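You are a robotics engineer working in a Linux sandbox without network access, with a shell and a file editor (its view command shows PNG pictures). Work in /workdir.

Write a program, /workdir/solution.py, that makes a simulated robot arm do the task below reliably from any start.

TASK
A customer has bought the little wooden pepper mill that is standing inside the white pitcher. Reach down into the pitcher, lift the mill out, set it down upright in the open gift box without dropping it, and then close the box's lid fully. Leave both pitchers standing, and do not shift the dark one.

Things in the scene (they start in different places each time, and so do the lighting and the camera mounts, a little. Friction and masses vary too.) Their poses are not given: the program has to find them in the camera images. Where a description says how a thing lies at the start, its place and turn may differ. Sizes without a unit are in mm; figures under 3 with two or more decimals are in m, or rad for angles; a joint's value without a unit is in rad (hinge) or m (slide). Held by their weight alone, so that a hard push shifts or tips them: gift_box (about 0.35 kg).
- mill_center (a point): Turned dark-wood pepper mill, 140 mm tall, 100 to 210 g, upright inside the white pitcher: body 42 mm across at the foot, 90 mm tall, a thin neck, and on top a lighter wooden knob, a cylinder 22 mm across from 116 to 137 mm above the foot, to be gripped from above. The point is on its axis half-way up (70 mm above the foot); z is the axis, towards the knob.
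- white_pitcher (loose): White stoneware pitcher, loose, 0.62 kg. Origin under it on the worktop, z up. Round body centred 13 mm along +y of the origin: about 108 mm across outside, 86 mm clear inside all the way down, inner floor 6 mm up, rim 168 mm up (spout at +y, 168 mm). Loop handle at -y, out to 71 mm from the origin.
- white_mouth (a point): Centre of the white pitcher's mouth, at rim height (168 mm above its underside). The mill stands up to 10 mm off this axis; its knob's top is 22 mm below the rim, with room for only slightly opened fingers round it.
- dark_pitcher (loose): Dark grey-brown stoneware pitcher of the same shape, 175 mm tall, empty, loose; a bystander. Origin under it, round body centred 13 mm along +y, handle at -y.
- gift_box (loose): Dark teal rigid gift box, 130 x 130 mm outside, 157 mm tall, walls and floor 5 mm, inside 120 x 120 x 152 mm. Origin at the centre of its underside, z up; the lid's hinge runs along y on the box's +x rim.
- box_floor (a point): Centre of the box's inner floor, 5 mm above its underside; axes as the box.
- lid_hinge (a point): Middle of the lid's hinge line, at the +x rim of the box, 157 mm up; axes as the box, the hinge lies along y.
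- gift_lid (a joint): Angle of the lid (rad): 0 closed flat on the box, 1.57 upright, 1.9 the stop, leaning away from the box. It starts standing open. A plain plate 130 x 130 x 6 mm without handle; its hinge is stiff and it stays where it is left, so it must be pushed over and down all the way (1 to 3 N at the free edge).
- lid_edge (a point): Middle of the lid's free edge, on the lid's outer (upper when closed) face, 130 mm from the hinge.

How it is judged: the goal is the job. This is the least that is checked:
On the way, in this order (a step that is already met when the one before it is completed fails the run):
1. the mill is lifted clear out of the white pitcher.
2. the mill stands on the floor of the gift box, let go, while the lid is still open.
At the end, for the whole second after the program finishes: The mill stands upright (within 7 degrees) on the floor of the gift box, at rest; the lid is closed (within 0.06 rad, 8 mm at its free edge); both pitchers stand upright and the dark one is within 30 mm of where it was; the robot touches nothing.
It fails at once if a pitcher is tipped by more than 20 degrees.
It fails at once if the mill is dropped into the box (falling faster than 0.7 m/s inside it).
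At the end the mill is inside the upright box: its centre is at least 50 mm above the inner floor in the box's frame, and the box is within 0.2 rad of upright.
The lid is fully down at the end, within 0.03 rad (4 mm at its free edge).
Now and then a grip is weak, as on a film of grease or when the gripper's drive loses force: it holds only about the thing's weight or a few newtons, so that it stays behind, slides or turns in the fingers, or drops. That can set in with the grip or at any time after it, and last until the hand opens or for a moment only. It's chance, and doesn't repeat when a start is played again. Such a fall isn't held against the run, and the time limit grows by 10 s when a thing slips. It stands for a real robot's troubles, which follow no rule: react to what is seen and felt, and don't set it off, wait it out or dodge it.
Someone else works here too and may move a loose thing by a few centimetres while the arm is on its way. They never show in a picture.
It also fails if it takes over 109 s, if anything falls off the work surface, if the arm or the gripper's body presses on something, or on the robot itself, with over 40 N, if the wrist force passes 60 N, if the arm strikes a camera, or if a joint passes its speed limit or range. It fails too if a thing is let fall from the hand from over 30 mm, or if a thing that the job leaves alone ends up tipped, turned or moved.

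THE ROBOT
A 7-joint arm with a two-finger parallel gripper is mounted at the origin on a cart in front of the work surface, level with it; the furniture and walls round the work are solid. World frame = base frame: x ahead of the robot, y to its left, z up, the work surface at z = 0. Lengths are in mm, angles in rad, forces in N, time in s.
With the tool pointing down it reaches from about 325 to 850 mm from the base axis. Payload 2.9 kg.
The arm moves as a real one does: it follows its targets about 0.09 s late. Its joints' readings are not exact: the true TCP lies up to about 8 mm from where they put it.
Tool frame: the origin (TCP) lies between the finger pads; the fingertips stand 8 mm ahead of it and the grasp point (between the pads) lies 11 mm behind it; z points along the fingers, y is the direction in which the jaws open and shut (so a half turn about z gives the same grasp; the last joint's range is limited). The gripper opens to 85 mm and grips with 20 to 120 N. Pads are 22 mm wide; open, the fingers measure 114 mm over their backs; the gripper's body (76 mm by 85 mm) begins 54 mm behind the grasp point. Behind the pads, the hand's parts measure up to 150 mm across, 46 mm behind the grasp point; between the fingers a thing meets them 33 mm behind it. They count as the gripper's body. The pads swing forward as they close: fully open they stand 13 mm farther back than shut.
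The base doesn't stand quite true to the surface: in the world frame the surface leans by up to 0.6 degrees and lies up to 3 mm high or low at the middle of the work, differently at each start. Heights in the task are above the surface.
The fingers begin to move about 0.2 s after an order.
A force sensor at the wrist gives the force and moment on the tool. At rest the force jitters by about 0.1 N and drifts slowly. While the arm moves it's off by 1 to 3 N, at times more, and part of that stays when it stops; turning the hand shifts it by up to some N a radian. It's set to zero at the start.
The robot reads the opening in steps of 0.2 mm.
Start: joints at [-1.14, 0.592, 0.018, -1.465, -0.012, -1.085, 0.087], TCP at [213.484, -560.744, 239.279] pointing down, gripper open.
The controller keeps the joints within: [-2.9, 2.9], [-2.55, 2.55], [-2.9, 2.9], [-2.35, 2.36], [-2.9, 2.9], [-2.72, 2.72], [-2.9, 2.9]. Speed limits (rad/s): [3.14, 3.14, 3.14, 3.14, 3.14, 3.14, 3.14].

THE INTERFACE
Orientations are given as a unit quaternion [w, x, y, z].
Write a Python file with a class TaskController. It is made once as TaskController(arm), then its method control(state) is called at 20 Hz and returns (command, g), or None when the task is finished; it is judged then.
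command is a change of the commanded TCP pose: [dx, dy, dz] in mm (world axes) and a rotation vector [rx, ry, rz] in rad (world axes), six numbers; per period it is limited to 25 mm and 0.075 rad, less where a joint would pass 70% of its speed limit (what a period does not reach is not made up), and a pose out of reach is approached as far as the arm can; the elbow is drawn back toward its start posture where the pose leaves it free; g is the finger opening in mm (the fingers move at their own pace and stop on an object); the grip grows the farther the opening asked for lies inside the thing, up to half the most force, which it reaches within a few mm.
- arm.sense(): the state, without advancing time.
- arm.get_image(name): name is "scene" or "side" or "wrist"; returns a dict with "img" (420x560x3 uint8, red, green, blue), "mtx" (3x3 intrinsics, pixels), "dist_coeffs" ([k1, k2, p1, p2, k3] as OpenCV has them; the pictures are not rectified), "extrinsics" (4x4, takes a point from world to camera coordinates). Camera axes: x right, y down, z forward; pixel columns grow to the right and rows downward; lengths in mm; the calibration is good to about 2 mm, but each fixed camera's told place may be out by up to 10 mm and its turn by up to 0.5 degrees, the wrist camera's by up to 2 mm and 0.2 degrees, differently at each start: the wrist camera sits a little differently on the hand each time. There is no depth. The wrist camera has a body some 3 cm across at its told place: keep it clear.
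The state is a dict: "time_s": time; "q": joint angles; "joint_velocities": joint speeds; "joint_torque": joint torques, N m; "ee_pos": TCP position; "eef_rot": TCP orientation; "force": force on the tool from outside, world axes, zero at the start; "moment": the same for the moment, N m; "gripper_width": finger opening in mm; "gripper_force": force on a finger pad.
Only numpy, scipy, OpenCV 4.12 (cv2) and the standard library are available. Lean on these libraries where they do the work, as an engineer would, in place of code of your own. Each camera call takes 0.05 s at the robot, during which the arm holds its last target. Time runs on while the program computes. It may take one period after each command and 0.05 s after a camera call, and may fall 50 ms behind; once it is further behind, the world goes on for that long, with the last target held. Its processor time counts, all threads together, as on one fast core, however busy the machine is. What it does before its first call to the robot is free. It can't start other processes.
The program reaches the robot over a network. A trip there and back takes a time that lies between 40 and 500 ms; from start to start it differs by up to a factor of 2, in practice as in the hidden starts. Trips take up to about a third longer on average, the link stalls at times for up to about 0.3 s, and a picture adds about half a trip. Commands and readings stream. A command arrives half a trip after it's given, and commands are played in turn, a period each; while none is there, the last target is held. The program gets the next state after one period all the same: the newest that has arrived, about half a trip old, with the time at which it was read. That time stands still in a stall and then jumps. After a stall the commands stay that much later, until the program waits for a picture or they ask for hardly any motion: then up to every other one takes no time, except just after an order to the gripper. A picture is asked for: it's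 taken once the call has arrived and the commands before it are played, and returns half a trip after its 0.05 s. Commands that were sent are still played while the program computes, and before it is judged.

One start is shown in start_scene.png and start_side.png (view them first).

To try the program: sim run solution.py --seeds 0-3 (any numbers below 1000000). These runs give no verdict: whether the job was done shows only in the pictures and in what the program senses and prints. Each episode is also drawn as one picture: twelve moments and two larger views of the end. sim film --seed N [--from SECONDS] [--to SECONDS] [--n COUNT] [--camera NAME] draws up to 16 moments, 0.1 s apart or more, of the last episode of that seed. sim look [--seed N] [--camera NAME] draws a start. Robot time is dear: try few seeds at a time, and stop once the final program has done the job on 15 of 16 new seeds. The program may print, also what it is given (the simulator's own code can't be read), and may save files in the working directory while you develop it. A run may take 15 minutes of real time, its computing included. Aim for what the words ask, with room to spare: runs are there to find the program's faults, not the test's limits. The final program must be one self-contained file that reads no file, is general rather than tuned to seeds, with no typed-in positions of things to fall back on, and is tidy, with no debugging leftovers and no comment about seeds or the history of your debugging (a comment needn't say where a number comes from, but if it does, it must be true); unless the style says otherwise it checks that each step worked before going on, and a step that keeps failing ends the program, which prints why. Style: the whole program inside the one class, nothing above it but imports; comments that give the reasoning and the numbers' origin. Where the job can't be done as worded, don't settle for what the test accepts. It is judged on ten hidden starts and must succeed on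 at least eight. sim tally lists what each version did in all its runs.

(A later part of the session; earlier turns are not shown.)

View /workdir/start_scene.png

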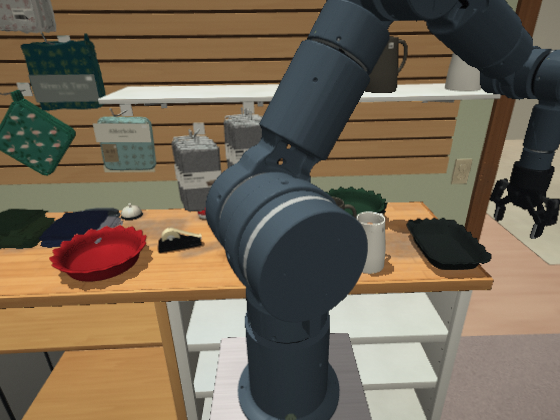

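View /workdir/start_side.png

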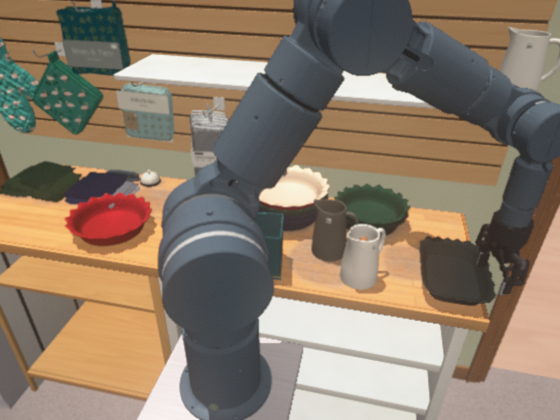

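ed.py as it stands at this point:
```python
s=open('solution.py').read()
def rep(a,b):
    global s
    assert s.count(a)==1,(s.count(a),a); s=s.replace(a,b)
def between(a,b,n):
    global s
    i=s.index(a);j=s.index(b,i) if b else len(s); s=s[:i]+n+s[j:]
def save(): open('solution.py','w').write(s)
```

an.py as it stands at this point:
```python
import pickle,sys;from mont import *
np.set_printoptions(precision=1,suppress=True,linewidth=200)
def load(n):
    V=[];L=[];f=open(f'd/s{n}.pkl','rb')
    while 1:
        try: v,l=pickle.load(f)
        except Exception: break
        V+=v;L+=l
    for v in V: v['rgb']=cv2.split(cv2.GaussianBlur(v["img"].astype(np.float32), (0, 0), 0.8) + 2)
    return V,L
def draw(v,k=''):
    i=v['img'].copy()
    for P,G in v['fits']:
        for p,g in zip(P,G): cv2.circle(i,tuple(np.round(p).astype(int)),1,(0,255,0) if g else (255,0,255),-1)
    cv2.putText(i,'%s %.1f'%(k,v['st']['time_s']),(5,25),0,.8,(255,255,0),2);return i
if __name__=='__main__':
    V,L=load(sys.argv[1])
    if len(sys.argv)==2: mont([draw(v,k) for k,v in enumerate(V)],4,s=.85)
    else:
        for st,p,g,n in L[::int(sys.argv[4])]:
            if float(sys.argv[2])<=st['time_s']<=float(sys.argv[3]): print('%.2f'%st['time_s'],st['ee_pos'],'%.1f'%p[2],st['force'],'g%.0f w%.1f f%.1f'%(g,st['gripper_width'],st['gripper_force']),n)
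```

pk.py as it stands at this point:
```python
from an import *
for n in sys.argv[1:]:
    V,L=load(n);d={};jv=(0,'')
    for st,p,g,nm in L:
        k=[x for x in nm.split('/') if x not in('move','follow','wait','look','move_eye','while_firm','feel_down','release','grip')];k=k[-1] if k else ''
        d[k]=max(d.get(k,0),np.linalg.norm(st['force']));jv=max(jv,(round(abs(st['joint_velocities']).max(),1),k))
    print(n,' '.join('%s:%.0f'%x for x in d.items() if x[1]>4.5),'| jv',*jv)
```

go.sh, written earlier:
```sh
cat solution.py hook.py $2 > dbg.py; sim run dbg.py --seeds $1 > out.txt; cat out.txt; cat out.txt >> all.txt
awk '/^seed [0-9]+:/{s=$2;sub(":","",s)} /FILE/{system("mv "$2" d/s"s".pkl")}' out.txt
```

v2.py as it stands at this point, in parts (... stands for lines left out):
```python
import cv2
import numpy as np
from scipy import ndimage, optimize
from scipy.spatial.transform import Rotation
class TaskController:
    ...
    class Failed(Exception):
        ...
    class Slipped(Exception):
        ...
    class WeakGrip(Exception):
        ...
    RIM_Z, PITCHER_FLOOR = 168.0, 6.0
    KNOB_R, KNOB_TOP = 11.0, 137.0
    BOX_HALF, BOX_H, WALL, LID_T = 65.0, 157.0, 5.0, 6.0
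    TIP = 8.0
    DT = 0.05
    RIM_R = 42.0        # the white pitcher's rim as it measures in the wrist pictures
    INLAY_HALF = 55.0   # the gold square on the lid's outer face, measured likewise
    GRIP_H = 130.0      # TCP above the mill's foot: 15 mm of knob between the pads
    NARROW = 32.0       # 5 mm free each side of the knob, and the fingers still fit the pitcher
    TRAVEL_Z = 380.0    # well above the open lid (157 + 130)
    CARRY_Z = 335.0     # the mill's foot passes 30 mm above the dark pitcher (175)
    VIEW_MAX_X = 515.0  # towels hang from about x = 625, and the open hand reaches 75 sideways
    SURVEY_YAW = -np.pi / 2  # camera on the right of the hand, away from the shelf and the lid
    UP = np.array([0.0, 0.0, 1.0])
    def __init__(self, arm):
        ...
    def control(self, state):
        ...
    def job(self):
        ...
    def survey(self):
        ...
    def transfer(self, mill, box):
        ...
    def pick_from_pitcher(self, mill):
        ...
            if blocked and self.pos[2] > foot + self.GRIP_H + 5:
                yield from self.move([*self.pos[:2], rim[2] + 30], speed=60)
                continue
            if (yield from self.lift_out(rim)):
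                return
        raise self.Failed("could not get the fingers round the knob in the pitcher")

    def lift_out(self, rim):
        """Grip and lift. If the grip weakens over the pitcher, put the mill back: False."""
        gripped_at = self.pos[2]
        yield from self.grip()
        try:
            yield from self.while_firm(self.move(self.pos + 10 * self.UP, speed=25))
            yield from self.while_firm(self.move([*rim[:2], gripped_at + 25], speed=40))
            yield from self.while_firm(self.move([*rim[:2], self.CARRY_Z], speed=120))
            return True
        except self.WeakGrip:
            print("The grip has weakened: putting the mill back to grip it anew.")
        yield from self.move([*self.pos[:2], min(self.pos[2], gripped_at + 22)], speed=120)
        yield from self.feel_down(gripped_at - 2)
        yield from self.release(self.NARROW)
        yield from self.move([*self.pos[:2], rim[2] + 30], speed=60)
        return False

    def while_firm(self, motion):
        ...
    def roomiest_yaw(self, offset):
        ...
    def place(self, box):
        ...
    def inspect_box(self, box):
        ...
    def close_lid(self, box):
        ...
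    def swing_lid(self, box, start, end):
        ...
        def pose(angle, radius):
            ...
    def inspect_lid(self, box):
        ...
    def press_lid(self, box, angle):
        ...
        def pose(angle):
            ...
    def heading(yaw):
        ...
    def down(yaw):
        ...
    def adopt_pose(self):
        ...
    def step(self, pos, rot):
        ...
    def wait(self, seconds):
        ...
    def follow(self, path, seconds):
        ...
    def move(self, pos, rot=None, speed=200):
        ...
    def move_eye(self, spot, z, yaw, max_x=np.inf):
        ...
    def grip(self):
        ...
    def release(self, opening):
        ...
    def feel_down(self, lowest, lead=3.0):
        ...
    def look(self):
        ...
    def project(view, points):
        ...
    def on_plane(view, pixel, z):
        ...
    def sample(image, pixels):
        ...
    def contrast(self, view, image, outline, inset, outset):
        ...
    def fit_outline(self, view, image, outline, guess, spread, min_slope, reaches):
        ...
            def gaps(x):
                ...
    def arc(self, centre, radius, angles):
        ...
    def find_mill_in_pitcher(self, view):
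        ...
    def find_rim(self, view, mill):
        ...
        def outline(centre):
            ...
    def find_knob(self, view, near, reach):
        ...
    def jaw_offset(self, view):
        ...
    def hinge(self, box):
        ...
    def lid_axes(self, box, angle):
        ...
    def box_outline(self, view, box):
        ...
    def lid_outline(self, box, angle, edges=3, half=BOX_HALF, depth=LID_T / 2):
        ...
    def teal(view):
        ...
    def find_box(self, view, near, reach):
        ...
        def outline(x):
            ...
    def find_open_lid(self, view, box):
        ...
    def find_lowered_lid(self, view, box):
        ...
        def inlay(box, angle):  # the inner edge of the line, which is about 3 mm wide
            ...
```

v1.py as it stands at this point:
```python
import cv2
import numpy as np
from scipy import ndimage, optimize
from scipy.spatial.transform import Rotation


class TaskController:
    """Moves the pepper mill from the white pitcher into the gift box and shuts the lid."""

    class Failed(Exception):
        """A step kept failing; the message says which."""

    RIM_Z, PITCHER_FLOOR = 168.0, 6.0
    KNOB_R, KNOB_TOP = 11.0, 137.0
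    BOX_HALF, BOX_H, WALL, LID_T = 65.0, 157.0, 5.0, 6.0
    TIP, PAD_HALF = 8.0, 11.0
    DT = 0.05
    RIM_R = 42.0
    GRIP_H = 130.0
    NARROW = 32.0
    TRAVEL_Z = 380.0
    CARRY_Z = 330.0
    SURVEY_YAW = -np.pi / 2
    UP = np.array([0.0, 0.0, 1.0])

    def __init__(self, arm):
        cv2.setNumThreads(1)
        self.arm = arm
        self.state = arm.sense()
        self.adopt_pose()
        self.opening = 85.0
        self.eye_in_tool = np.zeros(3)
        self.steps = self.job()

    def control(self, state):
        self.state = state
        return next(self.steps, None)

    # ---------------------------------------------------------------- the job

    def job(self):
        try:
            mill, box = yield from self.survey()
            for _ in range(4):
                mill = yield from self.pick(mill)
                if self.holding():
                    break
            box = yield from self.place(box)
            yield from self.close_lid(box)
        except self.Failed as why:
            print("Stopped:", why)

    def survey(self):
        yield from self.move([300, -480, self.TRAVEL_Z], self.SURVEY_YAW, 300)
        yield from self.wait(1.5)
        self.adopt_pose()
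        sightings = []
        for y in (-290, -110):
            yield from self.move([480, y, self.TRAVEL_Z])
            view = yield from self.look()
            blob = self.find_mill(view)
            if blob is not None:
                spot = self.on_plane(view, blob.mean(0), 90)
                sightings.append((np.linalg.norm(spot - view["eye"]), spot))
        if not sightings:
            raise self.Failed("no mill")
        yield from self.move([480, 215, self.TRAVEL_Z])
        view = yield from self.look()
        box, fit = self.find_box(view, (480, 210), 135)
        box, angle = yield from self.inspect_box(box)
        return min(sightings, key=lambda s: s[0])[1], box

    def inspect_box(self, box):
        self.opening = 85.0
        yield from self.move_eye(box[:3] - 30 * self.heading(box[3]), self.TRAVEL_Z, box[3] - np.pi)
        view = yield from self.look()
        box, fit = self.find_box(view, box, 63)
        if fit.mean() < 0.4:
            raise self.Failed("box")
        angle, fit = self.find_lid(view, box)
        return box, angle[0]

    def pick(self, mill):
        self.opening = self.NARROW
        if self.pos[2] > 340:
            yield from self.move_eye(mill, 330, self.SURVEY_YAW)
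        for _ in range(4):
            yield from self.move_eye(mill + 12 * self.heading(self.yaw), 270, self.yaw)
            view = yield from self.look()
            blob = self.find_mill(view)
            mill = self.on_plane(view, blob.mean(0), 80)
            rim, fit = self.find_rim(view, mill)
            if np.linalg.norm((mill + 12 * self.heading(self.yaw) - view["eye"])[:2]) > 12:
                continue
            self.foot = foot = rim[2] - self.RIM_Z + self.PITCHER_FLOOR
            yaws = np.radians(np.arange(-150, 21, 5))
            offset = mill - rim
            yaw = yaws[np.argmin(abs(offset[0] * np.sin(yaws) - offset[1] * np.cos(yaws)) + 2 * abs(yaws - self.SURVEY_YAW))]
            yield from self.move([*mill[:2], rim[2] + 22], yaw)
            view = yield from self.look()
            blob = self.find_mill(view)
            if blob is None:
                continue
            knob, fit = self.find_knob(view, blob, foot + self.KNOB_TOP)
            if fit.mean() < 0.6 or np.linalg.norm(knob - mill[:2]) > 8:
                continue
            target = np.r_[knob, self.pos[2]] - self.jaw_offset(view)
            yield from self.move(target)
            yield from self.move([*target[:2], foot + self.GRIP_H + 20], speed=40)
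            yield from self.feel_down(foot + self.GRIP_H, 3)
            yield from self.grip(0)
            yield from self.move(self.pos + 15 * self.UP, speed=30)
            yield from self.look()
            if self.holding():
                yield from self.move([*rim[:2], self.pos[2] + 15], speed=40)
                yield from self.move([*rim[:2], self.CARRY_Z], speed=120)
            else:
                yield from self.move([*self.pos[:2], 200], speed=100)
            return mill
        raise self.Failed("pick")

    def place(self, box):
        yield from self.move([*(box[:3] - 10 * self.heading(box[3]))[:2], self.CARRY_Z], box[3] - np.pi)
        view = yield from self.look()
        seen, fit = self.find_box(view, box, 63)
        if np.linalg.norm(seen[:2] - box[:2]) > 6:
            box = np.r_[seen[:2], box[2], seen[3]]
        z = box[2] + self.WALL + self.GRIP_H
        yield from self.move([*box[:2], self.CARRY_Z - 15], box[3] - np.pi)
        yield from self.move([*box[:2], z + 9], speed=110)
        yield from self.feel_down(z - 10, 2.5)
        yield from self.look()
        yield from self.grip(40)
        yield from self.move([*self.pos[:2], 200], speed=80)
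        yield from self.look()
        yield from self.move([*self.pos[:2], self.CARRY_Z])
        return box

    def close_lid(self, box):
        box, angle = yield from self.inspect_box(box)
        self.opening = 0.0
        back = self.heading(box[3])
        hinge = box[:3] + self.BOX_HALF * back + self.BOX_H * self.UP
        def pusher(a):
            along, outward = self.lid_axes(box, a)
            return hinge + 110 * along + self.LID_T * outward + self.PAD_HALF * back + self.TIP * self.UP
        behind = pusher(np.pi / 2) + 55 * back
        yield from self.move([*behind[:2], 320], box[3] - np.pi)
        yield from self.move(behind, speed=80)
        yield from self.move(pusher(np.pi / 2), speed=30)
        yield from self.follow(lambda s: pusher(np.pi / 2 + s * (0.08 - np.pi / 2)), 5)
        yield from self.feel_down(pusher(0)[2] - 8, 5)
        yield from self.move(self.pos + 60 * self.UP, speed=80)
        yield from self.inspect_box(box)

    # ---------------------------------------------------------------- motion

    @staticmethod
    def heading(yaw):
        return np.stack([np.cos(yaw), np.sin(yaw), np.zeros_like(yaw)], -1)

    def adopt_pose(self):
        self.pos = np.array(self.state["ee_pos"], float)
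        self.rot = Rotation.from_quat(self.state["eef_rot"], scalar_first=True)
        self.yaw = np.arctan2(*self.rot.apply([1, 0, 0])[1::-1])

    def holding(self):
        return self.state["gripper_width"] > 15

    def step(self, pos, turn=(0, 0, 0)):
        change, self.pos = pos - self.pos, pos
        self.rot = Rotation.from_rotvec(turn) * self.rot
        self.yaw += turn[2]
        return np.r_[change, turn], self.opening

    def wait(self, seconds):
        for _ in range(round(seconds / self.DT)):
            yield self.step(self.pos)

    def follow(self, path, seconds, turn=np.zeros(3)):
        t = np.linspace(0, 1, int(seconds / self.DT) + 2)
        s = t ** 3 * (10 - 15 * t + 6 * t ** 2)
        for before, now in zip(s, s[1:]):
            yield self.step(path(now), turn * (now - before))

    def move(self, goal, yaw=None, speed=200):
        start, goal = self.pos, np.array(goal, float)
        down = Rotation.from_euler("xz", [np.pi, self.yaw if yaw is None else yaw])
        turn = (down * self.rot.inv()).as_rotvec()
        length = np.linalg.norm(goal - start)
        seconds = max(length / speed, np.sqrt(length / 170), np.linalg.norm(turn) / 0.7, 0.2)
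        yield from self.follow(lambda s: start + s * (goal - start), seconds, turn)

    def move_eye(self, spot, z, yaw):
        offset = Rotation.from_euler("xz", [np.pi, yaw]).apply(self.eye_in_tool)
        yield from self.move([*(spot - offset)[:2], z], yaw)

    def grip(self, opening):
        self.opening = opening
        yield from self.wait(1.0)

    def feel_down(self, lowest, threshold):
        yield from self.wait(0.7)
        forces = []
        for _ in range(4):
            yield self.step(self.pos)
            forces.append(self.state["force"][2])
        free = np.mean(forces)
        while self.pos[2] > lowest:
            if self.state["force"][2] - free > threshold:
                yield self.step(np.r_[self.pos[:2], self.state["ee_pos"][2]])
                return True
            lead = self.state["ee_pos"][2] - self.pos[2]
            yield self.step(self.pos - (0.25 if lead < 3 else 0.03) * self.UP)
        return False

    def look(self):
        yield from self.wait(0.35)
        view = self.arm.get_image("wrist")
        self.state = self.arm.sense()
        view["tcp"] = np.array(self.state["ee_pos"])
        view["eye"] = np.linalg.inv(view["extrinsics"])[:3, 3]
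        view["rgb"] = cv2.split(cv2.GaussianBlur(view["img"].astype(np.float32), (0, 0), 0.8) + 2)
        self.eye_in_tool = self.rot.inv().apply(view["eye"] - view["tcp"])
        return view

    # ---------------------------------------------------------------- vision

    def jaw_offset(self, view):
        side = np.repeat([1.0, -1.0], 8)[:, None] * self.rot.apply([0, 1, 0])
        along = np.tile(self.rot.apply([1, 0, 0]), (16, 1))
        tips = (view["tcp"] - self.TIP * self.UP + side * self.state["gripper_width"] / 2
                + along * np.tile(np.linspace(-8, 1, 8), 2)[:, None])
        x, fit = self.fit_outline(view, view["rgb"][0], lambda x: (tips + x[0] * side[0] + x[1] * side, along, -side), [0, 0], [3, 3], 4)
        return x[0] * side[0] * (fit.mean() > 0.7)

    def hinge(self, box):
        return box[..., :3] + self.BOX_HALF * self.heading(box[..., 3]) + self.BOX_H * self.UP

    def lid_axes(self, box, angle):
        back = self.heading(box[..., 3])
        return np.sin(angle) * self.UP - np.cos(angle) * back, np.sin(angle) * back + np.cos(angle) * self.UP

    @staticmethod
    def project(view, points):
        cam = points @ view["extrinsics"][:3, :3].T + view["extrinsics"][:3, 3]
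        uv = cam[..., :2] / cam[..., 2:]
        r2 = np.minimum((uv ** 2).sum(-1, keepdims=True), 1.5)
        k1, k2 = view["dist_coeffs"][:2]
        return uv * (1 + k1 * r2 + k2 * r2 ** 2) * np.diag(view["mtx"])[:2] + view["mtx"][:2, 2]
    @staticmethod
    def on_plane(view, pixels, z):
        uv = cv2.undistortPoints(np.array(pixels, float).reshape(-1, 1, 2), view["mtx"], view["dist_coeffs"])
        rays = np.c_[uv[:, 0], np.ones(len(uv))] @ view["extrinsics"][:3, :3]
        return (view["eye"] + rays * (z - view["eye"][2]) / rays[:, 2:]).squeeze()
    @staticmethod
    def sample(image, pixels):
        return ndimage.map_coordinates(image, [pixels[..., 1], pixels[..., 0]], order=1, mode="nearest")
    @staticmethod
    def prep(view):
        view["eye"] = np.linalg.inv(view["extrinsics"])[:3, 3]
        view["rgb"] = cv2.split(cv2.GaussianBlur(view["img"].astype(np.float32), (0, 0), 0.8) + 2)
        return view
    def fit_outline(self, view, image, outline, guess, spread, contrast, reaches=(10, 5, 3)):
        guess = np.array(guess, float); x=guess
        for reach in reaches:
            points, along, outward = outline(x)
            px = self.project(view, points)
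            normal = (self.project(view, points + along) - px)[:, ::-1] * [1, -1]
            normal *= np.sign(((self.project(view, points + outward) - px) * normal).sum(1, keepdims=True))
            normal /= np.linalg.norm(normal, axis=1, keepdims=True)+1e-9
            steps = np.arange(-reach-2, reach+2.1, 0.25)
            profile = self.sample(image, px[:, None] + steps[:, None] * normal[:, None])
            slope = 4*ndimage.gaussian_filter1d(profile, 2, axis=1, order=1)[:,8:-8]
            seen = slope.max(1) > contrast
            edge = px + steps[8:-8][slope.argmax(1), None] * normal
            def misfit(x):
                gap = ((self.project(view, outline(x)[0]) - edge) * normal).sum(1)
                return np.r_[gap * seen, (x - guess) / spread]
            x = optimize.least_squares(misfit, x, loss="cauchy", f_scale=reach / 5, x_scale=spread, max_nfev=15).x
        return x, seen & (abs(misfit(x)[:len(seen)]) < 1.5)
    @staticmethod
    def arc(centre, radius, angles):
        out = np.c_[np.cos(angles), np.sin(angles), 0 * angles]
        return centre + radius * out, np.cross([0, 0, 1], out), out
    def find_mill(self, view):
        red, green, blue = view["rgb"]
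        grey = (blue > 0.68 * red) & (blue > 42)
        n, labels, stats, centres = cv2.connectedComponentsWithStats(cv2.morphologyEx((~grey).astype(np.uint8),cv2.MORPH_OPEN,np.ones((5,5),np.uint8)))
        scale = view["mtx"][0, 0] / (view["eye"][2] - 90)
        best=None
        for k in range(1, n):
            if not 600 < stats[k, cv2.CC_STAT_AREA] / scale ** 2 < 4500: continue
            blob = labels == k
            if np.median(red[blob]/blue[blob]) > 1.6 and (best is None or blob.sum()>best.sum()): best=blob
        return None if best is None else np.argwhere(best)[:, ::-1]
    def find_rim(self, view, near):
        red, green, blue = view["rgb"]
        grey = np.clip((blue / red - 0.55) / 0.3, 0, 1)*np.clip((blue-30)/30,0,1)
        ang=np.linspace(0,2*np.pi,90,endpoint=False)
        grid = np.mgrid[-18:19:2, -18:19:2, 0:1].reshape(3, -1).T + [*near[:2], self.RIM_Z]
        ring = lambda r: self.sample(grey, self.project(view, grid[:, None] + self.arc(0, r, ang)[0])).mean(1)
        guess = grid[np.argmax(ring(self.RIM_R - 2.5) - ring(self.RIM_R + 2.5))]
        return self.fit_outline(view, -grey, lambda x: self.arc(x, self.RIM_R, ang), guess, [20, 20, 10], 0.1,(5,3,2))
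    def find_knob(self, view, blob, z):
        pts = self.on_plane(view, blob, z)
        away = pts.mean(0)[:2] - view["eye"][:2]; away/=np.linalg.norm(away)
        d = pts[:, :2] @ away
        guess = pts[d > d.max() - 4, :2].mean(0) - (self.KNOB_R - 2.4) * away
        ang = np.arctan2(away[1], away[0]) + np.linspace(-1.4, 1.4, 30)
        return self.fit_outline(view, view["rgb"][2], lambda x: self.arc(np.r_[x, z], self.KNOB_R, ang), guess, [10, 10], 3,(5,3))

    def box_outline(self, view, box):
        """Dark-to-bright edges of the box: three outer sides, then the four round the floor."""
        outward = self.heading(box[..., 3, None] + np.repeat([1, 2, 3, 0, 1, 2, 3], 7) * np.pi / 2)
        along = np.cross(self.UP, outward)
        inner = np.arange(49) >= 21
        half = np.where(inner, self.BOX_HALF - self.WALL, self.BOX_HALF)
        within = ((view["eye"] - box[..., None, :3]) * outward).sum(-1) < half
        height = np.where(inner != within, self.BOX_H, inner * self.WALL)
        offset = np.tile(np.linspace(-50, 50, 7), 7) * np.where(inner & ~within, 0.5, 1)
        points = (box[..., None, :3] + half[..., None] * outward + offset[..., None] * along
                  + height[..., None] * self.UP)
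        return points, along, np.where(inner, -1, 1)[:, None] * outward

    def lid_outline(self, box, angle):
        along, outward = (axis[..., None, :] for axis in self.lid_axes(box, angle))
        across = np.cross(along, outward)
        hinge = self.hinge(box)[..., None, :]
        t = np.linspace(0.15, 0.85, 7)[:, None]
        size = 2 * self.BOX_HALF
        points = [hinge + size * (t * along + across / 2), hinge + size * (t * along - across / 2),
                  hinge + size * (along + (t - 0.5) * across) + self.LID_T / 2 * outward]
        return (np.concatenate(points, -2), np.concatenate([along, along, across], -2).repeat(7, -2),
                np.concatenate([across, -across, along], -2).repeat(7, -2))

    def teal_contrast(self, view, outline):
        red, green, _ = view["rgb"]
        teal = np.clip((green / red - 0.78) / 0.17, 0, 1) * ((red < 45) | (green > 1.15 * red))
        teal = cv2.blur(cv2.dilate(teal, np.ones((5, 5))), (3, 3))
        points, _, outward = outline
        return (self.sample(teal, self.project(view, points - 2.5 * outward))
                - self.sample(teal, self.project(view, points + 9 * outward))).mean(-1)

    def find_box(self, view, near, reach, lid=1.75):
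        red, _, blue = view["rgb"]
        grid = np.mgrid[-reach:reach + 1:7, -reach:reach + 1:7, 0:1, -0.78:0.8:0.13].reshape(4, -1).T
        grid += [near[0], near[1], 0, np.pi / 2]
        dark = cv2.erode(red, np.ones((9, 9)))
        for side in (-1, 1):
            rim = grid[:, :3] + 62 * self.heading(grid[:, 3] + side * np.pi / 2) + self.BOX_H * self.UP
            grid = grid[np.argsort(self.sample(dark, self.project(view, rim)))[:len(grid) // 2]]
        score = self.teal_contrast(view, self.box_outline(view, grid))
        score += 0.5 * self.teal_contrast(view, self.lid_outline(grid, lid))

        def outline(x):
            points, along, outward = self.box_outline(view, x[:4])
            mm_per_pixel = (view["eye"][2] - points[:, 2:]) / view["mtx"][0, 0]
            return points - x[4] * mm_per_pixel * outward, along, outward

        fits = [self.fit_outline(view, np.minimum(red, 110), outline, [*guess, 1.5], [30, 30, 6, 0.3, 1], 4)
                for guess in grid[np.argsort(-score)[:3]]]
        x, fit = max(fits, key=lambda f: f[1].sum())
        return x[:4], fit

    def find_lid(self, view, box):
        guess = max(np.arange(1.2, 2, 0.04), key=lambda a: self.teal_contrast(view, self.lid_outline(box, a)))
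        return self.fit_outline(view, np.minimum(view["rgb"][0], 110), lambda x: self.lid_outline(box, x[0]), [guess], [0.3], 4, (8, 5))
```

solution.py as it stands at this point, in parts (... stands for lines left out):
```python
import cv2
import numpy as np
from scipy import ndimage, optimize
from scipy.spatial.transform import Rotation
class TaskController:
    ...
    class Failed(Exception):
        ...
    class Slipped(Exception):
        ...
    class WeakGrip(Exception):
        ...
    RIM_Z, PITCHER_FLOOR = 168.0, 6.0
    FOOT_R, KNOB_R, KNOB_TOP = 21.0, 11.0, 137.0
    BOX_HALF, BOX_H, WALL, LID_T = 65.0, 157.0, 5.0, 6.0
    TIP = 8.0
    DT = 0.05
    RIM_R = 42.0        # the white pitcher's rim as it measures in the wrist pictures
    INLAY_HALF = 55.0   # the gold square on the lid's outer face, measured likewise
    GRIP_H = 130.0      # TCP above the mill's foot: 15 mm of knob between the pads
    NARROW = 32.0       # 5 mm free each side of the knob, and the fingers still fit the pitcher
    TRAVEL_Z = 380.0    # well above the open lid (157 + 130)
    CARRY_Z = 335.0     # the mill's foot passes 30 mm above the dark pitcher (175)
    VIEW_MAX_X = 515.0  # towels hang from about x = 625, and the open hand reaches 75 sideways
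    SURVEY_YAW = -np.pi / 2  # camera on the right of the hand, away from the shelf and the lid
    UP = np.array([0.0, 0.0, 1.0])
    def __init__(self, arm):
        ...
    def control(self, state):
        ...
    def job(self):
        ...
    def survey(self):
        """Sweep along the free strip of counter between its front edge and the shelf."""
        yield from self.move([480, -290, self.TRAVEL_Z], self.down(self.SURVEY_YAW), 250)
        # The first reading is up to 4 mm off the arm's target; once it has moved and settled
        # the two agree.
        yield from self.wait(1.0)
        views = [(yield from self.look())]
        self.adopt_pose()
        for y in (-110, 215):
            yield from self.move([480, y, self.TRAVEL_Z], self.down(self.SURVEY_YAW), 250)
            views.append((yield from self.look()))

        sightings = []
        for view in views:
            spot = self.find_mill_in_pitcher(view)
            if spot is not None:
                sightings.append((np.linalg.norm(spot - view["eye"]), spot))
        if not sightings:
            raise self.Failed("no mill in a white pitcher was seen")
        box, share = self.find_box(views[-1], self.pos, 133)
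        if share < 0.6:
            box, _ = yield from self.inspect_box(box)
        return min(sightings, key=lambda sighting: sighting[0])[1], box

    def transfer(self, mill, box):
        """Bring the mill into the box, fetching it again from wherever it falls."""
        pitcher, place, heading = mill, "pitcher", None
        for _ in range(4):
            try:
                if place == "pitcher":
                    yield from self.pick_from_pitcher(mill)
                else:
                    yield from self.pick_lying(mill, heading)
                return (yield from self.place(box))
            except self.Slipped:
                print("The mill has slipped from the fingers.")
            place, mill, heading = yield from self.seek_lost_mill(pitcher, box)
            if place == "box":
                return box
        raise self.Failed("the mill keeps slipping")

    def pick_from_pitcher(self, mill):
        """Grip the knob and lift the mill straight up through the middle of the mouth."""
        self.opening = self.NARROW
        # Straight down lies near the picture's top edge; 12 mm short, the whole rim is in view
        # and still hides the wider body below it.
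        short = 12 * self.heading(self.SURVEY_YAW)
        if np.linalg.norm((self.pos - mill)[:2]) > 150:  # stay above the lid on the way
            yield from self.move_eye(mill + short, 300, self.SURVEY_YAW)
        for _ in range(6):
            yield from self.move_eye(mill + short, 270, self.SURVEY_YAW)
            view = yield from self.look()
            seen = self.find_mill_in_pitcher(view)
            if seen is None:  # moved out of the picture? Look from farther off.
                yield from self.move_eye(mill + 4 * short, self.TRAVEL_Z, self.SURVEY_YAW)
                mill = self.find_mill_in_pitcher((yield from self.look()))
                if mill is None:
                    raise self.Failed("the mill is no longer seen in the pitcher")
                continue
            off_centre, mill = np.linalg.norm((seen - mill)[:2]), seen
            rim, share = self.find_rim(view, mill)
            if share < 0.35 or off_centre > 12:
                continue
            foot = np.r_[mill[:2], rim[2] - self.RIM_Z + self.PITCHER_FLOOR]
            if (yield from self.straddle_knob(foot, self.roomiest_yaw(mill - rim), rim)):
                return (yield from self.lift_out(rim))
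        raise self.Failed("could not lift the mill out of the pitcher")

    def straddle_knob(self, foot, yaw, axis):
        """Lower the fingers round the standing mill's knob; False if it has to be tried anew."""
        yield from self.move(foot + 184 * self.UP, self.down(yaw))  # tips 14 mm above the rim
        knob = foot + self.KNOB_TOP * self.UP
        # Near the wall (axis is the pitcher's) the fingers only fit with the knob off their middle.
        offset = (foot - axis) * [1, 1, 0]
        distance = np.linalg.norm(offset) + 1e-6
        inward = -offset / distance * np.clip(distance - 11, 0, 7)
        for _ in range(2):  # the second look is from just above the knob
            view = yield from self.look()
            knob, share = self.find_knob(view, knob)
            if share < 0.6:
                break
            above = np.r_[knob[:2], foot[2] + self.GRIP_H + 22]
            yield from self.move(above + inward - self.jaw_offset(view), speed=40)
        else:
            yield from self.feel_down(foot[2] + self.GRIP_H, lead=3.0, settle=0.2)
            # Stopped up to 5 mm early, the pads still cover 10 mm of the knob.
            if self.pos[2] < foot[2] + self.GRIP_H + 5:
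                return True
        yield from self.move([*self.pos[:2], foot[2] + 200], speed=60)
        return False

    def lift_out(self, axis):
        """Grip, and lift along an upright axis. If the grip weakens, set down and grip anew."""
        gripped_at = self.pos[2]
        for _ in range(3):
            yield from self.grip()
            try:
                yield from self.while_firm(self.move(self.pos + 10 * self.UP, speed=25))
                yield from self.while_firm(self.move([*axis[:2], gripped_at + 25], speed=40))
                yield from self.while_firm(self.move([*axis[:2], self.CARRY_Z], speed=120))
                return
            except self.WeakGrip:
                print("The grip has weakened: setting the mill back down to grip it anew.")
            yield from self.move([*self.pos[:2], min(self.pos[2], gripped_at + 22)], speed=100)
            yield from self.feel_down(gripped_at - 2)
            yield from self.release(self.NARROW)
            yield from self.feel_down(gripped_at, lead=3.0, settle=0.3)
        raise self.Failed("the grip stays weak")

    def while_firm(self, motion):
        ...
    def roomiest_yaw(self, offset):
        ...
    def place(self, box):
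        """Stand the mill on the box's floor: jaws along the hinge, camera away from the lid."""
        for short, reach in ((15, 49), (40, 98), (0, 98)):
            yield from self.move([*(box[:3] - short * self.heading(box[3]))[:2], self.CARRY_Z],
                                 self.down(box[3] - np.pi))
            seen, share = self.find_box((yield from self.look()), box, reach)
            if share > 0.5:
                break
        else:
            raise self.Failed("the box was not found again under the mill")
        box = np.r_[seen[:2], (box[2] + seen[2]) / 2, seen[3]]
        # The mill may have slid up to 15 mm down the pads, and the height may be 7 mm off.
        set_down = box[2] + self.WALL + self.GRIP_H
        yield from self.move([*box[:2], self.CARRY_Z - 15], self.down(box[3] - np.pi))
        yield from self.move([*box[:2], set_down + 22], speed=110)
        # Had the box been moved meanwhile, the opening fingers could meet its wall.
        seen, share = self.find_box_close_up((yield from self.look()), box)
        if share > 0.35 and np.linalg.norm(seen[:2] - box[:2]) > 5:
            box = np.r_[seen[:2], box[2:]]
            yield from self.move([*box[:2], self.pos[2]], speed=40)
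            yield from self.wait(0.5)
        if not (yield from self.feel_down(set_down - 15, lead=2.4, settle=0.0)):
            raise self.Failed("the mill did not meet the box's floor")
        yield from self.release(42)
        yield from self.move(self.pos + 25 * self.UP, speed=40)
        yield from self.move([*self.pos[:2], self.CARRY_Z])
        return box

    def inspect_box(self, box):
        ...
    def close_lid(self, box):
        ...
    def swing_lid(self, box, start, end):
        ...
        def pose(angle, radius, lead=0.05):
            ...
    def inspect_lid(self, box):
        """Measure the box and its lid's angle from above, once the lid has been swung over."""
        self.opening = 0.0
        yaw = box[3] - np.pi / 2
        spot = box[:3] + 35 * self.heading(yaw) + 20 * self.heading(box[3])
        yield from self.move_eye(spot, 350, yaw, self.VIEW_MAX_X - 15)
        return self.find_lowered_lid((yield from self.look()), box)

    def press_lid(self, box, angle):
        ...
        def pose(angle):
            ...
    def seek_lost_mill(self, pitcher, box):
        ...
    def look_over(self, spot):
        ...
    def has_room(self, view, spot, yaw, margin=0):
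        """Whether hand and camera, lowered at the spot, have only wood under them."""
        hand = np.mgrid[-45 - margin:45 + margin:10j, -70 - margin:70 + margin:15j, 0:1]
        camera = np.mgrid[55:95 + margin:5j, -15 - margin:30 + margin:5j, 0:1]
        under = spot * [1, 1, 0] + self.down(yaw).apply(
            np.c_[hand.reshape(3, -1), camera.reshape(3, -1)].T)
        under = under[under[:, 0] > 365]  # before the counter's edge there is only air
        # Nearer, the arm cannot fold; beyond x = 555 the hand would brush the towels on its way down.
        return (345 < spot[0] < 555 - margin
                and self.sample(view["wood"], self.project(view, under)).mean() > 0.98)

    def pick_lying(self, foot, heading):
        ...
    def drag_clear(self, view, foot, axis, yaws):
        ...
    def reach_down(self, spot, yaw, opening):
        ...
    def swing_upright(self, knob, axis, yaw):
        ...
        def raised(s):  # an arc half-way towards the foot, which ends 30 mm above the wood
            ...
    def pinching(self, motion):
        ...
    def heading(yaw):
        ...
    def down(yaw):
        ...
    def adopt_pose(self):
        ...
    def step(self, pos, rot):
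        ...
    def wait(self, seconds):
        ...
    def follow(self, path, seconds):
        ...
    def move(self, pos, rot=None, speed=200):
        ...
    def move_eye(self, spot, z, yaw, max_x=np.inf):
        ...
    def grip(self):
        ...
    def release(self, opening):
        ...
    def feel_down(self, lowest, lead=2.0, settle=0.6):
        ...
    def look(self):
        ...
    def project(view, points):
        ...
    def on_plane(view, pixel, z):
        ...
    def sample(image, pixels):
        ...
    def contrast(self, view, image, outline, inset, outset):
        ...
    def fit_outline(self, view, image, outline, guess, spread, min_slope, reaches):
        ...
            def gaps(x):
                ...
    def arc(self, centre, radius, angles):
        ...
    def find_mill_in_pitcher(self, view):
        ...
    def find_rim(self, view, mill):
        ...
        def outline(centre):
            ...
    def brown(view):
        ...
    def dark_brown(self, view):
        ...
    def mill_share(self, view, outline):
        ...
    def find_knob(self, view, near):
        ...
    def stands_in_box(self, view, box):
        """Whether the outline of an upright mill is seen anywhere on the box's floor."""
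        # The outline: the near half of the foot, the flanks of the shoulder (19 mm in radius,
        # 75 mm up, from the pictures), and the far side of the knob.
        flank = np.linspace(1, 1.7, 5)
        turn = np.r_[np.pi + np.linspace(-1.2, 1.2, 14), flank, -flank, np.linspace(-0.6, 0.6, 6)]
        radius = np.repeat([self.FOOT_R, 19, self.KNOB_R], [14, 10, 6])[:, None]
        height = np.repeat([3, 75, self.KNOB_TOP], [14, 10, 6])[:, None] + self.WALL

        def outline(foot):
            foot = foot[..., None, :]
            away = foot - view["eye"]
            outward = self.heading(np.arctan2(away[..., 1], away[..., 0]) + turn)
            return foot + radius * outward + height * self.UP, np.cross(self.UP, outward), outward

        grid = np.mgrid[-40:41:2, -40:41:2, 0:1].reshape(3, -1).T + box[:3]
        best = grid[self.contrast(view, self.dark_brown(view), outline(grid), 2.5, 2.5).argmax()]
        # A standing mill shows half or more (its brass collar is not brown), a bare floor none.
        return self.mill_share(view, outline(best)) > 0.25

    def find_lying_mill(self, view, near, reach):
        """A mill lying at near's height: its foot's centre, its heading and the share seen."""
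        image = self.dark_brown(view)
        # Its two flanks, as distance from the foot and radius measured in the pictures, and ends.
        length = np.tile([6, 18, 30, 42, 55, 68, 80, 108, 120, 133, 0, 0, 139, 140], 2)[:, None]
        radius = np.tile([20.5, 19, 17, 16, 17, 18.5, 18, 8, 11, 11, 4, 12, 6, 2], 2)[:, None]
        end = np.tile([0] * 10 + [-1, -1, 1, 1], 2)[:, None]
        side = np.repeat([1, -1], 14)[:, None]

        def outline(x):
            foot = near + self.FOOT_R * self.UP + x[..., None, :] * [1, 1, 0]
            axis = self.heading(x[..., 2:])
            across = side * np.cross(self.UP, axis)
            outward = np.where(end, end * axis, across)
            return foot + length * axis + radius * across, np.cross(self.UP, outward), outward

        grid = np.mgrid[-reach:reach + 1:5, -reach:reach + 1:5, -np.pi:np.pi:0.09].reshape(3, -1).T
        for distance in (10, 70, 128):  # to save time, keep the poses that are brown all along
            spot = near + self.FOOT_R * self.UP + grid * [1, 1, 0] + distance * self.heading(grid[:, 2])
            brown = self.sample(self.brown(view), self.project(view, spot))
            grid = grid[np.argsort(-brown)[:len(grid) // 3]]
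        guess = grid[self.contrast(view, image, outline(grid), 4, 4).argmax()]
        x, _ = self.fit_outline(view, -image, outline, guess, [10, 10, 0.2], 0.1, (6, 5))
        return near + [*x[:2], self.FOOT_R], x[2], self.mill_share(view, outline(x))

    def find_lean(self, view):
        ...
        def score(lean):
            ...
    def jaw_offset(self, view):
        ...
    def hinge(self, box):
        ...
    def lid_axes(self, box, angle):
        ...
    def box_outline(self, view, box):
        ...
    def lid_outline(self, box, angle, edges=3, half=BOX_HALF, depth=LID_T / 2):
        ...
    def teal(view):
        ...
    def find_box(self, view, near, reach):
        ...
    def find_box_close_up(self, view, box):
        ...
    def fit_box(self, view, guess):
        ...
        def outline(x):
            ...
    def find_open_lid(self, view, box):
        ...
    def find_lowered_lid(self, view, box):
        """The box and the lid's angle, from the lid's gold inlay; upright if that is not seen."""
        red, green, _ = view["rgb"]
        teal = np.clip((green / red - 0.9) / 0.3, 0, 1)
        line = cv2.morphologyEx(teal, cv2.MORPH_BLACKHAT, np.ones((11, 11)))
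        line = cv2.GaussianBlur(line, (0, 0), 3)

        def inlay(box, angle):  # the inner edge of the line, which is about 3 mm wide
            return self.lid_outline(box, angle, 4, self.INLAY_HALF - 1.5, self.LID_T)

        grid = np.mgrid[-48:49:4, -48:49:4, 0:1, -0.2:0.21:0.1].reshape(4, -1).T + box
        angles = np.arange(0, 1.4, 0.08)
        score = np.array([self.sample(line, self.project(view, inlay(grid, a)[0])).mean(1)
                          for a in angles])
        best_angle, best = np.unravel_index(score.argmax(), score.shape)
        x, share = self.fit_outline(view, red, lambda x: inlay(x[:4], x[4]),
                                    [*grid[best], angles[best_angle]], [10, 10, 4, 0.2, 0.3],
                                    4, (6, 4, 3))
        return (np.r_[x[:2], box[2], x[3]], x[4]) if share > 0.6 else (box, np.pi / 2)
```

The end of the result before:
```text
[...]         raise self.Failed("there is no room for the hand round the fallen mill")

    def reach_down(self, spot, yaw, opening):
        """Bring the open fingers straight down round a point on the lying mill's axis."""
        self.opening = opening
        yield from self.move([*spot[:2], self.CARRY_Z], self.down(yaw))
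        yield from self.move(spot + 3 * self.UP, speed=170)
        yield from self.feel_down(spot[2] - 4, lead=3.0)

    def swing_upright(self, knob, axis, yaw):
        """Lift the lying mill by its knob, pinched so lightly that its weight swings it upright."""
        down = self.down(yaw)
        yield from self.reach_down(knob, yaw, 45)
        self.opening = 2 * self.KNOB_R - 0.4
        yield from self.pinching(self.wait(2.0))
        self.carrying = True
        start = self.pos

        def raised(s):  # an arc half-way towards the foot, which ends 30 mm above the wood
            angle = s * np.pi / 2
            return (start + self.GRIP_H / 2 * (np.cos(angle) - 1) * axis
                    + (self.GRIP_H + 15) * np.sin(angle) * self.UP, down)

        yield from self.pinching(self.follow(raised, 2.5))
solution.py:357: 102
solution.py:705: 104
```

```bash
cd /workdir; python3 - <<'E'
from ed import *
rep("The first reading is up to 4 mm off the arm's target; once it has moved and settled\n        # the two agree.","The first reading can be some mm off the arm's target; once it has moved and settled\n        # the two agree.")
between("\n        sightings = []","    def transfer",'''        box, share = self.find_box(views[-1], self.pos, 133)
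        if share < 0.6:
            box, _ = yield from self.inspect_box(box)

        for y in (-20, -200, -380, None):  # further stations, should the mill not have shown
            spots = [(self.find_mill_in_pitcher(view), view["eye"]) for view in views]
            spots = [(spot, np.linalg.norm(spot - eye)) for spot, eye in spots if spot is not None]
            if spots:
                return min(spots, key=lambda seen: seen[1])[0], box
            if y is not None:
                yield from self.move([480, y, self.TRAVEL_Z], self.down(self.SURVEY_YAW), 250)
                views = [(yield from self.look())]
        raise self.Failed("no mill in a white pitcher was seen")

''')
rep('''        if not (yield from self.feel_down(set_down - 15, lead=2.4, settle=0.0)):
            raise self.Failed("the mill did not meet the box's floor")
''','''        # In a weak grip the floor pushes the mill up the pads unfelt, so it is let go 15 mm past
        # the floor at the latest. Whether it stands is checked by eye before the lid is touched.
        yield from self.feel_down(set_down - 15, lead=2.4, settle=0.0)
''')
rep('''        spot = box[:3] + 35 * self.heading(yaw) + 20 * self.heading(box[3])
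        yield from self.move_eye(spot, 350, yaw, self.VIEW_MAX_X - 15)
        return self.find_lowered_lid((yield from self.look()), box)
''','''        for towards_hinge in (20, 80):  # a steep lid shows its face better from behind
            spot = box[:3] + 35 * self.heading(yaw) + towards_hinge * self.heading(box[3])
            # Here the camera is on the towels' side, and it reaches farther out than the hand.
            yield from self.move_eye(spot, 350, yaw, self.VIEW_MAX_X - 15)
            seen, angle, share = self.find_lowered_lid((yield from self.look()), box)
            if share > 0.6:
                return seen, angle
        return box, np.pi / 2  # its outer face is not in sight: it must still be open
''')
rep("return (np.r_[x[:2], box[2], x[3]], x[4]) if share > 0.6 else (box, np.pi / 2)","return np.r_[x[:2], box[2], x[3]], x[4], share")
rep("from the lid's gold inlay; upright if that is not seen.","from the lid's gold inlay, and the share of that seen.")
rep("# Nearer, the arm cannot fold; beyond x = 555 the hand would brush the towels on its way down.","# Nearer than x = 345 the arm's reach ends; beyond 555 the hand would brush the towels.")
rep("        radius = np.repeat([self.FOOT_R, 19, self.KNOB_R], [14, 10, 6])[:, None]\n","        # The bright floor bleeds into the mill, which looks about 1.5 mm slimmer for it.\n        radius = np.repeat([self.FOOT_R, 19, self.KNOB_R], [14, 10, 6])[:, None] - 1.5\n")
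rep("def straddle_knob(self, foot, yaw, axis):","def straddle_knob(self, foot, yaw, rim):")
rep("(foot - axis) * [1, 1, 0]","(foot - rim) * [1, 1, 0]");rep("Near the wall (axis is the pitcher's) the","Near the pitcher's wall the")
rep('''lift_out(self, axis):
        """Grip, and lift along an upright axis.''','''lift_out(self, rim):
        """Grip, and lift along the pitcher's axis.''')
rep("[*axis[:2], gripped_at","[*rim[:2], gripped_at");rep("[*axis[:2], self.CARRY_Z]","[*rim[:2], self.CARRY_Z]")
rep('''            spot = near + self.FOOT_R * self.UP + grid * [1, 1, 0] + distance * self.heading(grid[:, 2])
''','''            spot = (near + self.FOOT_R * self.UP + grid * [1, 1, 0]
                    + distance * self.heading(grid[:, 2]))
''')
rep("# stay above the lid on the way","# come down only near the pitcher")
save()
from an import *
import solution
s=solution.TaskController.__new__(solution.TaskController)
ms=s.mill_share;s.mill_share=lambda *a:(print('%.2f'%ms(*a),end=' '),ms(*a))[1]
for n in '2b 4b 5b 6b 7b'.split():
    V=load(n)[0]
    for k in (2,7): s.stands_in_box(V[k],s.find_box(V[k],V[k]['tcp'],133)[0])
E
sh go.sh 10-15 | grep -v -E "drawn|FILE|printed|jaw"; python3 pk.py 10 11 12 13 14 15
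```

```text
0.00 0.90 0.00 0.73 0.00 0.57 0.00 0.67 0.00 0.70 seed 10: ran (61.11 s, 0.96 s of it while the program computed)
  peaks (forces smoothed over 0.04 s; joint_speed as a share of its limit): {'wrist_N': 22.87, 'joint_speed': 0.44}
    7.8 v2 fit_box [482.72 174.61  -1.34   1.41   1.32] 1.00
    10.3 v3 find_rim [445.57  11.25 166.44] 0.74
    11.8 v4 find_rim [445.27  10.77 166.65] 0.71
    13.5 v5 find_knob [441.44   2.82] 1.00
    15.3 v6 find_knob [441.43   2.82] 1.00
    19.9 feel 134.6 False [441.11   2.97 134.35] [-0.15  0.02 -0.04]
    24.8 v7 fit_box [481.85 174.99  -1.91   1.41   1.22] 0.92
    27.8 v8 fit_box [482.17 175.49  -5.08   1.41   1.56] 0.61
    33.4 feel 118.4 True [481.85 174.99 134.86] [-0.92 -0.31  6.88]
    37.2 v9 fit_box [482.9  173.77  -1.78   1.41   1.32] 1.00
    37.2 v9 mill_share 0.6666666666666666
    37.2 v9 find_open_lid [1.8] 0.90
    49.7 v10 find_lowered_lid [486.61 171.2   -1.62   1.41   0.84] 1.00
    57.0 feel 157.2 True [461.33 139.37 171.18] [-1.71 -0.59  5.04]
    59.5 v11 find_lowered_lid [486.74 170.    -1.34   1.42  -0.01] 1.00
    Done: the mill stands in the box and the lid is down.
seed 11: ran (60.09 s, 1.07 s of it while the program computed)
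  peaks (forces smoothed over 0.04 s; joint_speed as a share of its limit): {'wrist_N': 26.16, 'joint_speed': 0.38}
    7.6 v2 fit_box [450.82 116.02  -5.84   1.67   1.  ] 0.51
    9.3 v3 fit_box [454.04  71.88  -7.04   1.67   1.09] 0.86
    11.7 v4 find_rim [454.23 -84.13 165.29] 0.74
    13.8 v5 find_knob [451.8  -86.61] 0.87
    15.6 v6 find_knob [451.53 -86.75] 0.93
    20.2 feel 133.3 False [452.7  -87.92 132.99] [-0.04  0.15  0.27]
    25.5 v7 fit_box [452.46  74.13  -8.45   1.68   1.46] 0.88
    28.4 v8 fit_box [453.18  75.31  -7.73   1.68   3.52] 0.57
    32.7 feel 112.3 True [452.46  74.13 133.2 ] [-0.17  0.01  5.31]
    36.3 v9 fit_box [453.18  72.82  -7.94   1.67   1.21] 1.00
    36.3 v9 mill_share 0.5
    36.3 v9 find_open_lid [1.76] 0.57
    49.0 v10 find_lowered_lid [459.98  68.46  -6.57   1.7    0.85] 1.00
    56.0 feel 151.1 True [444.55  30.86 166.36] [-1.27  0.4   7.72]
    58.5 v11 find_lowered_lid [462.11  67.91  -7.08   1.71   0.02] 1.00
    Done: the mill stands in the box and the lid is down.
seed 12: stopped at 16.52 s: the arm or the gripper's body pressed on something with over 40 N (arm wrist1 on wall_shelf_2_c0) (16.52 s, 0.18 s of it while the program computed)
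  peaks (forces smoothed over 0.04 s; joint_speed as a share of its limit): {'wrist_N': 7.02, 'joint_speed': 0.38}
    8.0 v2 fit_box [502.08 202.45  -3.07   1.57   1.22] 1.00
    11.8 v3 find_rim [ 548.09 -356.08  170.96] 0.76
    15.6 v4 find_knob [ 542.88 -358.64] 0.93
seed 13: ran (65.8 s, 0.93 s of it while the program computed)
  peaks (forces smoothed over 0.04 s; joint_speed as a share of its limit): {'wrist_N': 22.32, 'joint_speed': 0.54}; upsets: ['gift_box was moved 32 mm at 29.7 s']
    7.8 v2 fit_box [455.23  94.32  -3.67   1.59   0.89] 0.61
    11.1 v3 find_rim [ 445.91 -226.77  168.84] 0.76
    14.7 v4 find_knob [ 458.16 -228.88] 0.83
    16.4 v5 find_knob [ 458.74 -228.87] 0.90
    21.5 feel 136.8 False [ 458.74 -227.07  136.64] [ 0.8  -0.06  0.29]
    28.2 v6 fit_box [453.03  94.9   -1.77   1.6    1.71] 0.84
    31.2 v7 fit_box [437.02  68.85  -3.74   1.6    1.69] 0.63
    37.5 feel 117.3 True [437.02  68.85 139.47] [0.24 0.84 4.33]
    41.4 v8 fit_box [436.81  67.66  -2.14   1.6    1.31] 0.94
    41.4 v8 mill_share 0.6333333333333333
    41.4 v8 find_open_lid [1.65] 0.57
    54.1 v9 find_lowered_lid [444.79  69.4    1.06   1.6    0.77] 0.96
    61.6 feel 156.9 True [425.94  33.39 170.04] [-1.31 -0.25  7.26]
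    64.1 v10 find_lowered_lid [444.59  62.77  -1.12   1.61   0.01] 1.00
    Done: the mill stands in the box and the lid is down.
seed 14: ran (61.87 s, 0.93 s of it while the program computed)
  peaks (forces smoothed over 0.04 s; joint_speed as a share of its limit): {'wrist_N': 20.8, 'joint_speed': 0.39}
    7.9 v2 fit_box [529.92 179.41  -5.43   1.45   1.33] 0.98
    11.1 v3 find_rim [ 502.08 -239.07  168.52] 0.76
    12.9 v4 find_knob [ 502.2  -244.71] 1.00
    14.7 v5 find_knob [ 502.46 -245.04] 0.97
    19.5 feel 136.5 False [ 503.9  -244.79  136.36] [ 0.    0.13 -0.11]
    25.6 v6 fit_box [529.01 179.88  -4.44   1.45   0.95] 0.86
    28.8 v7 fit_box [528.94 180.83  -5.04   1.45   3.38] 0.61
    34.0 feel 115.0 True [529.05 179.86 135.36] [-0.44  0.96  8.46]
    37.7 v8 fit_box [529.83 178.97  -4.91   1.45   1.43] 1.00
    37.7 v8 mill_share 0.5666666666666667
    37.7 v8 find_open_lid [1.79] 0.86
    50.5 v9 find_lowered_lid [533.07 174.52  -3.58   1.44   0.84] 1.00
    57.5 feel 154.1 True [508.62 142.05 168.16] [-1.03  0.08  3.29]
    60.1 v10 find_lowered_lid [535.44 174.49  -4.47   1.45   0.02] 1.00
    Done: the mill stands in the box and the lid is down.
seed 15: ran (58.18 s, 0.92 s of it while the program computed)
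  peaks (forces smoothed over 0.04 s; joint_speed as a share of its limit): {'wrist_N': 20.57, 'joint_speed': 0.44}
    7.7 v2 fit_box [454.06 211.79  -1.38   1.53   1.59] 1.00
    10.2 v3 find_rim [469.65  50.55 165.97] 0.76
    11.9 v4 find_knob [467.44  56.19] 1.00
    13.6 v5 find_knob [467.36  56.  ] 0.97
    17.6 feel 134.0 False [466.2   55.79 133.82] [-0.18  0.1   0.5 ]
    22.4 v6 fit_box [453.71 212.04  -2.84   1.53   1.88] 0.88
    25.3 v7 fit_box [453.67 211.88  -4.63   1.53   3.35] 0.67
    30.0 feel 117.9 True [453.71 212.04 135.44] [-0.31  0.46  2.7 ]
    33.7 v8 fit_box [454.61 211.83  -2.24   1.53   1.29] 1.00
    33.7 v8 mill_share 0.26666666666666666
    33.7 v8 find_open_lid [1.66] 0.81
    46.3 v9 find_lowered_lid [456.37 211.14  -1.8    1.52   0.85] 1.00
    54.1 feel 156.8 True [434.76 176.71 167.85] [-3.32 -0.54  7.96]
    56.5 v10 find_lowered_lid [456.47 210.82  -1.79   1.53  -0.01] 1.00
    Done: the mill stands in the box and the lid is down.
6 run
10 survey:7 lift_out:7 place:23 swing_lid:10 press_lid:17 | jv 1.4 inspect_lid
11 survey:6 lift_out:11 place:27 swing_lid:8 press_lid:25 | jv 1.2 survey
12 survey:8 pick_from_pitcher:6 | jv 1.2 survey
13 survey:5 lift_out:14 place:20 inspect_lid:18 press_lid:22 | jv 1.7 place
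14 survey:5 lift_out:5 place:21 swing_lid:10 press_lid:18 | jv 1.2 survey
15 lift_out:5 place:22 swing_lid:14 press_lid:18 | jv 1.4 inspect_lid
```

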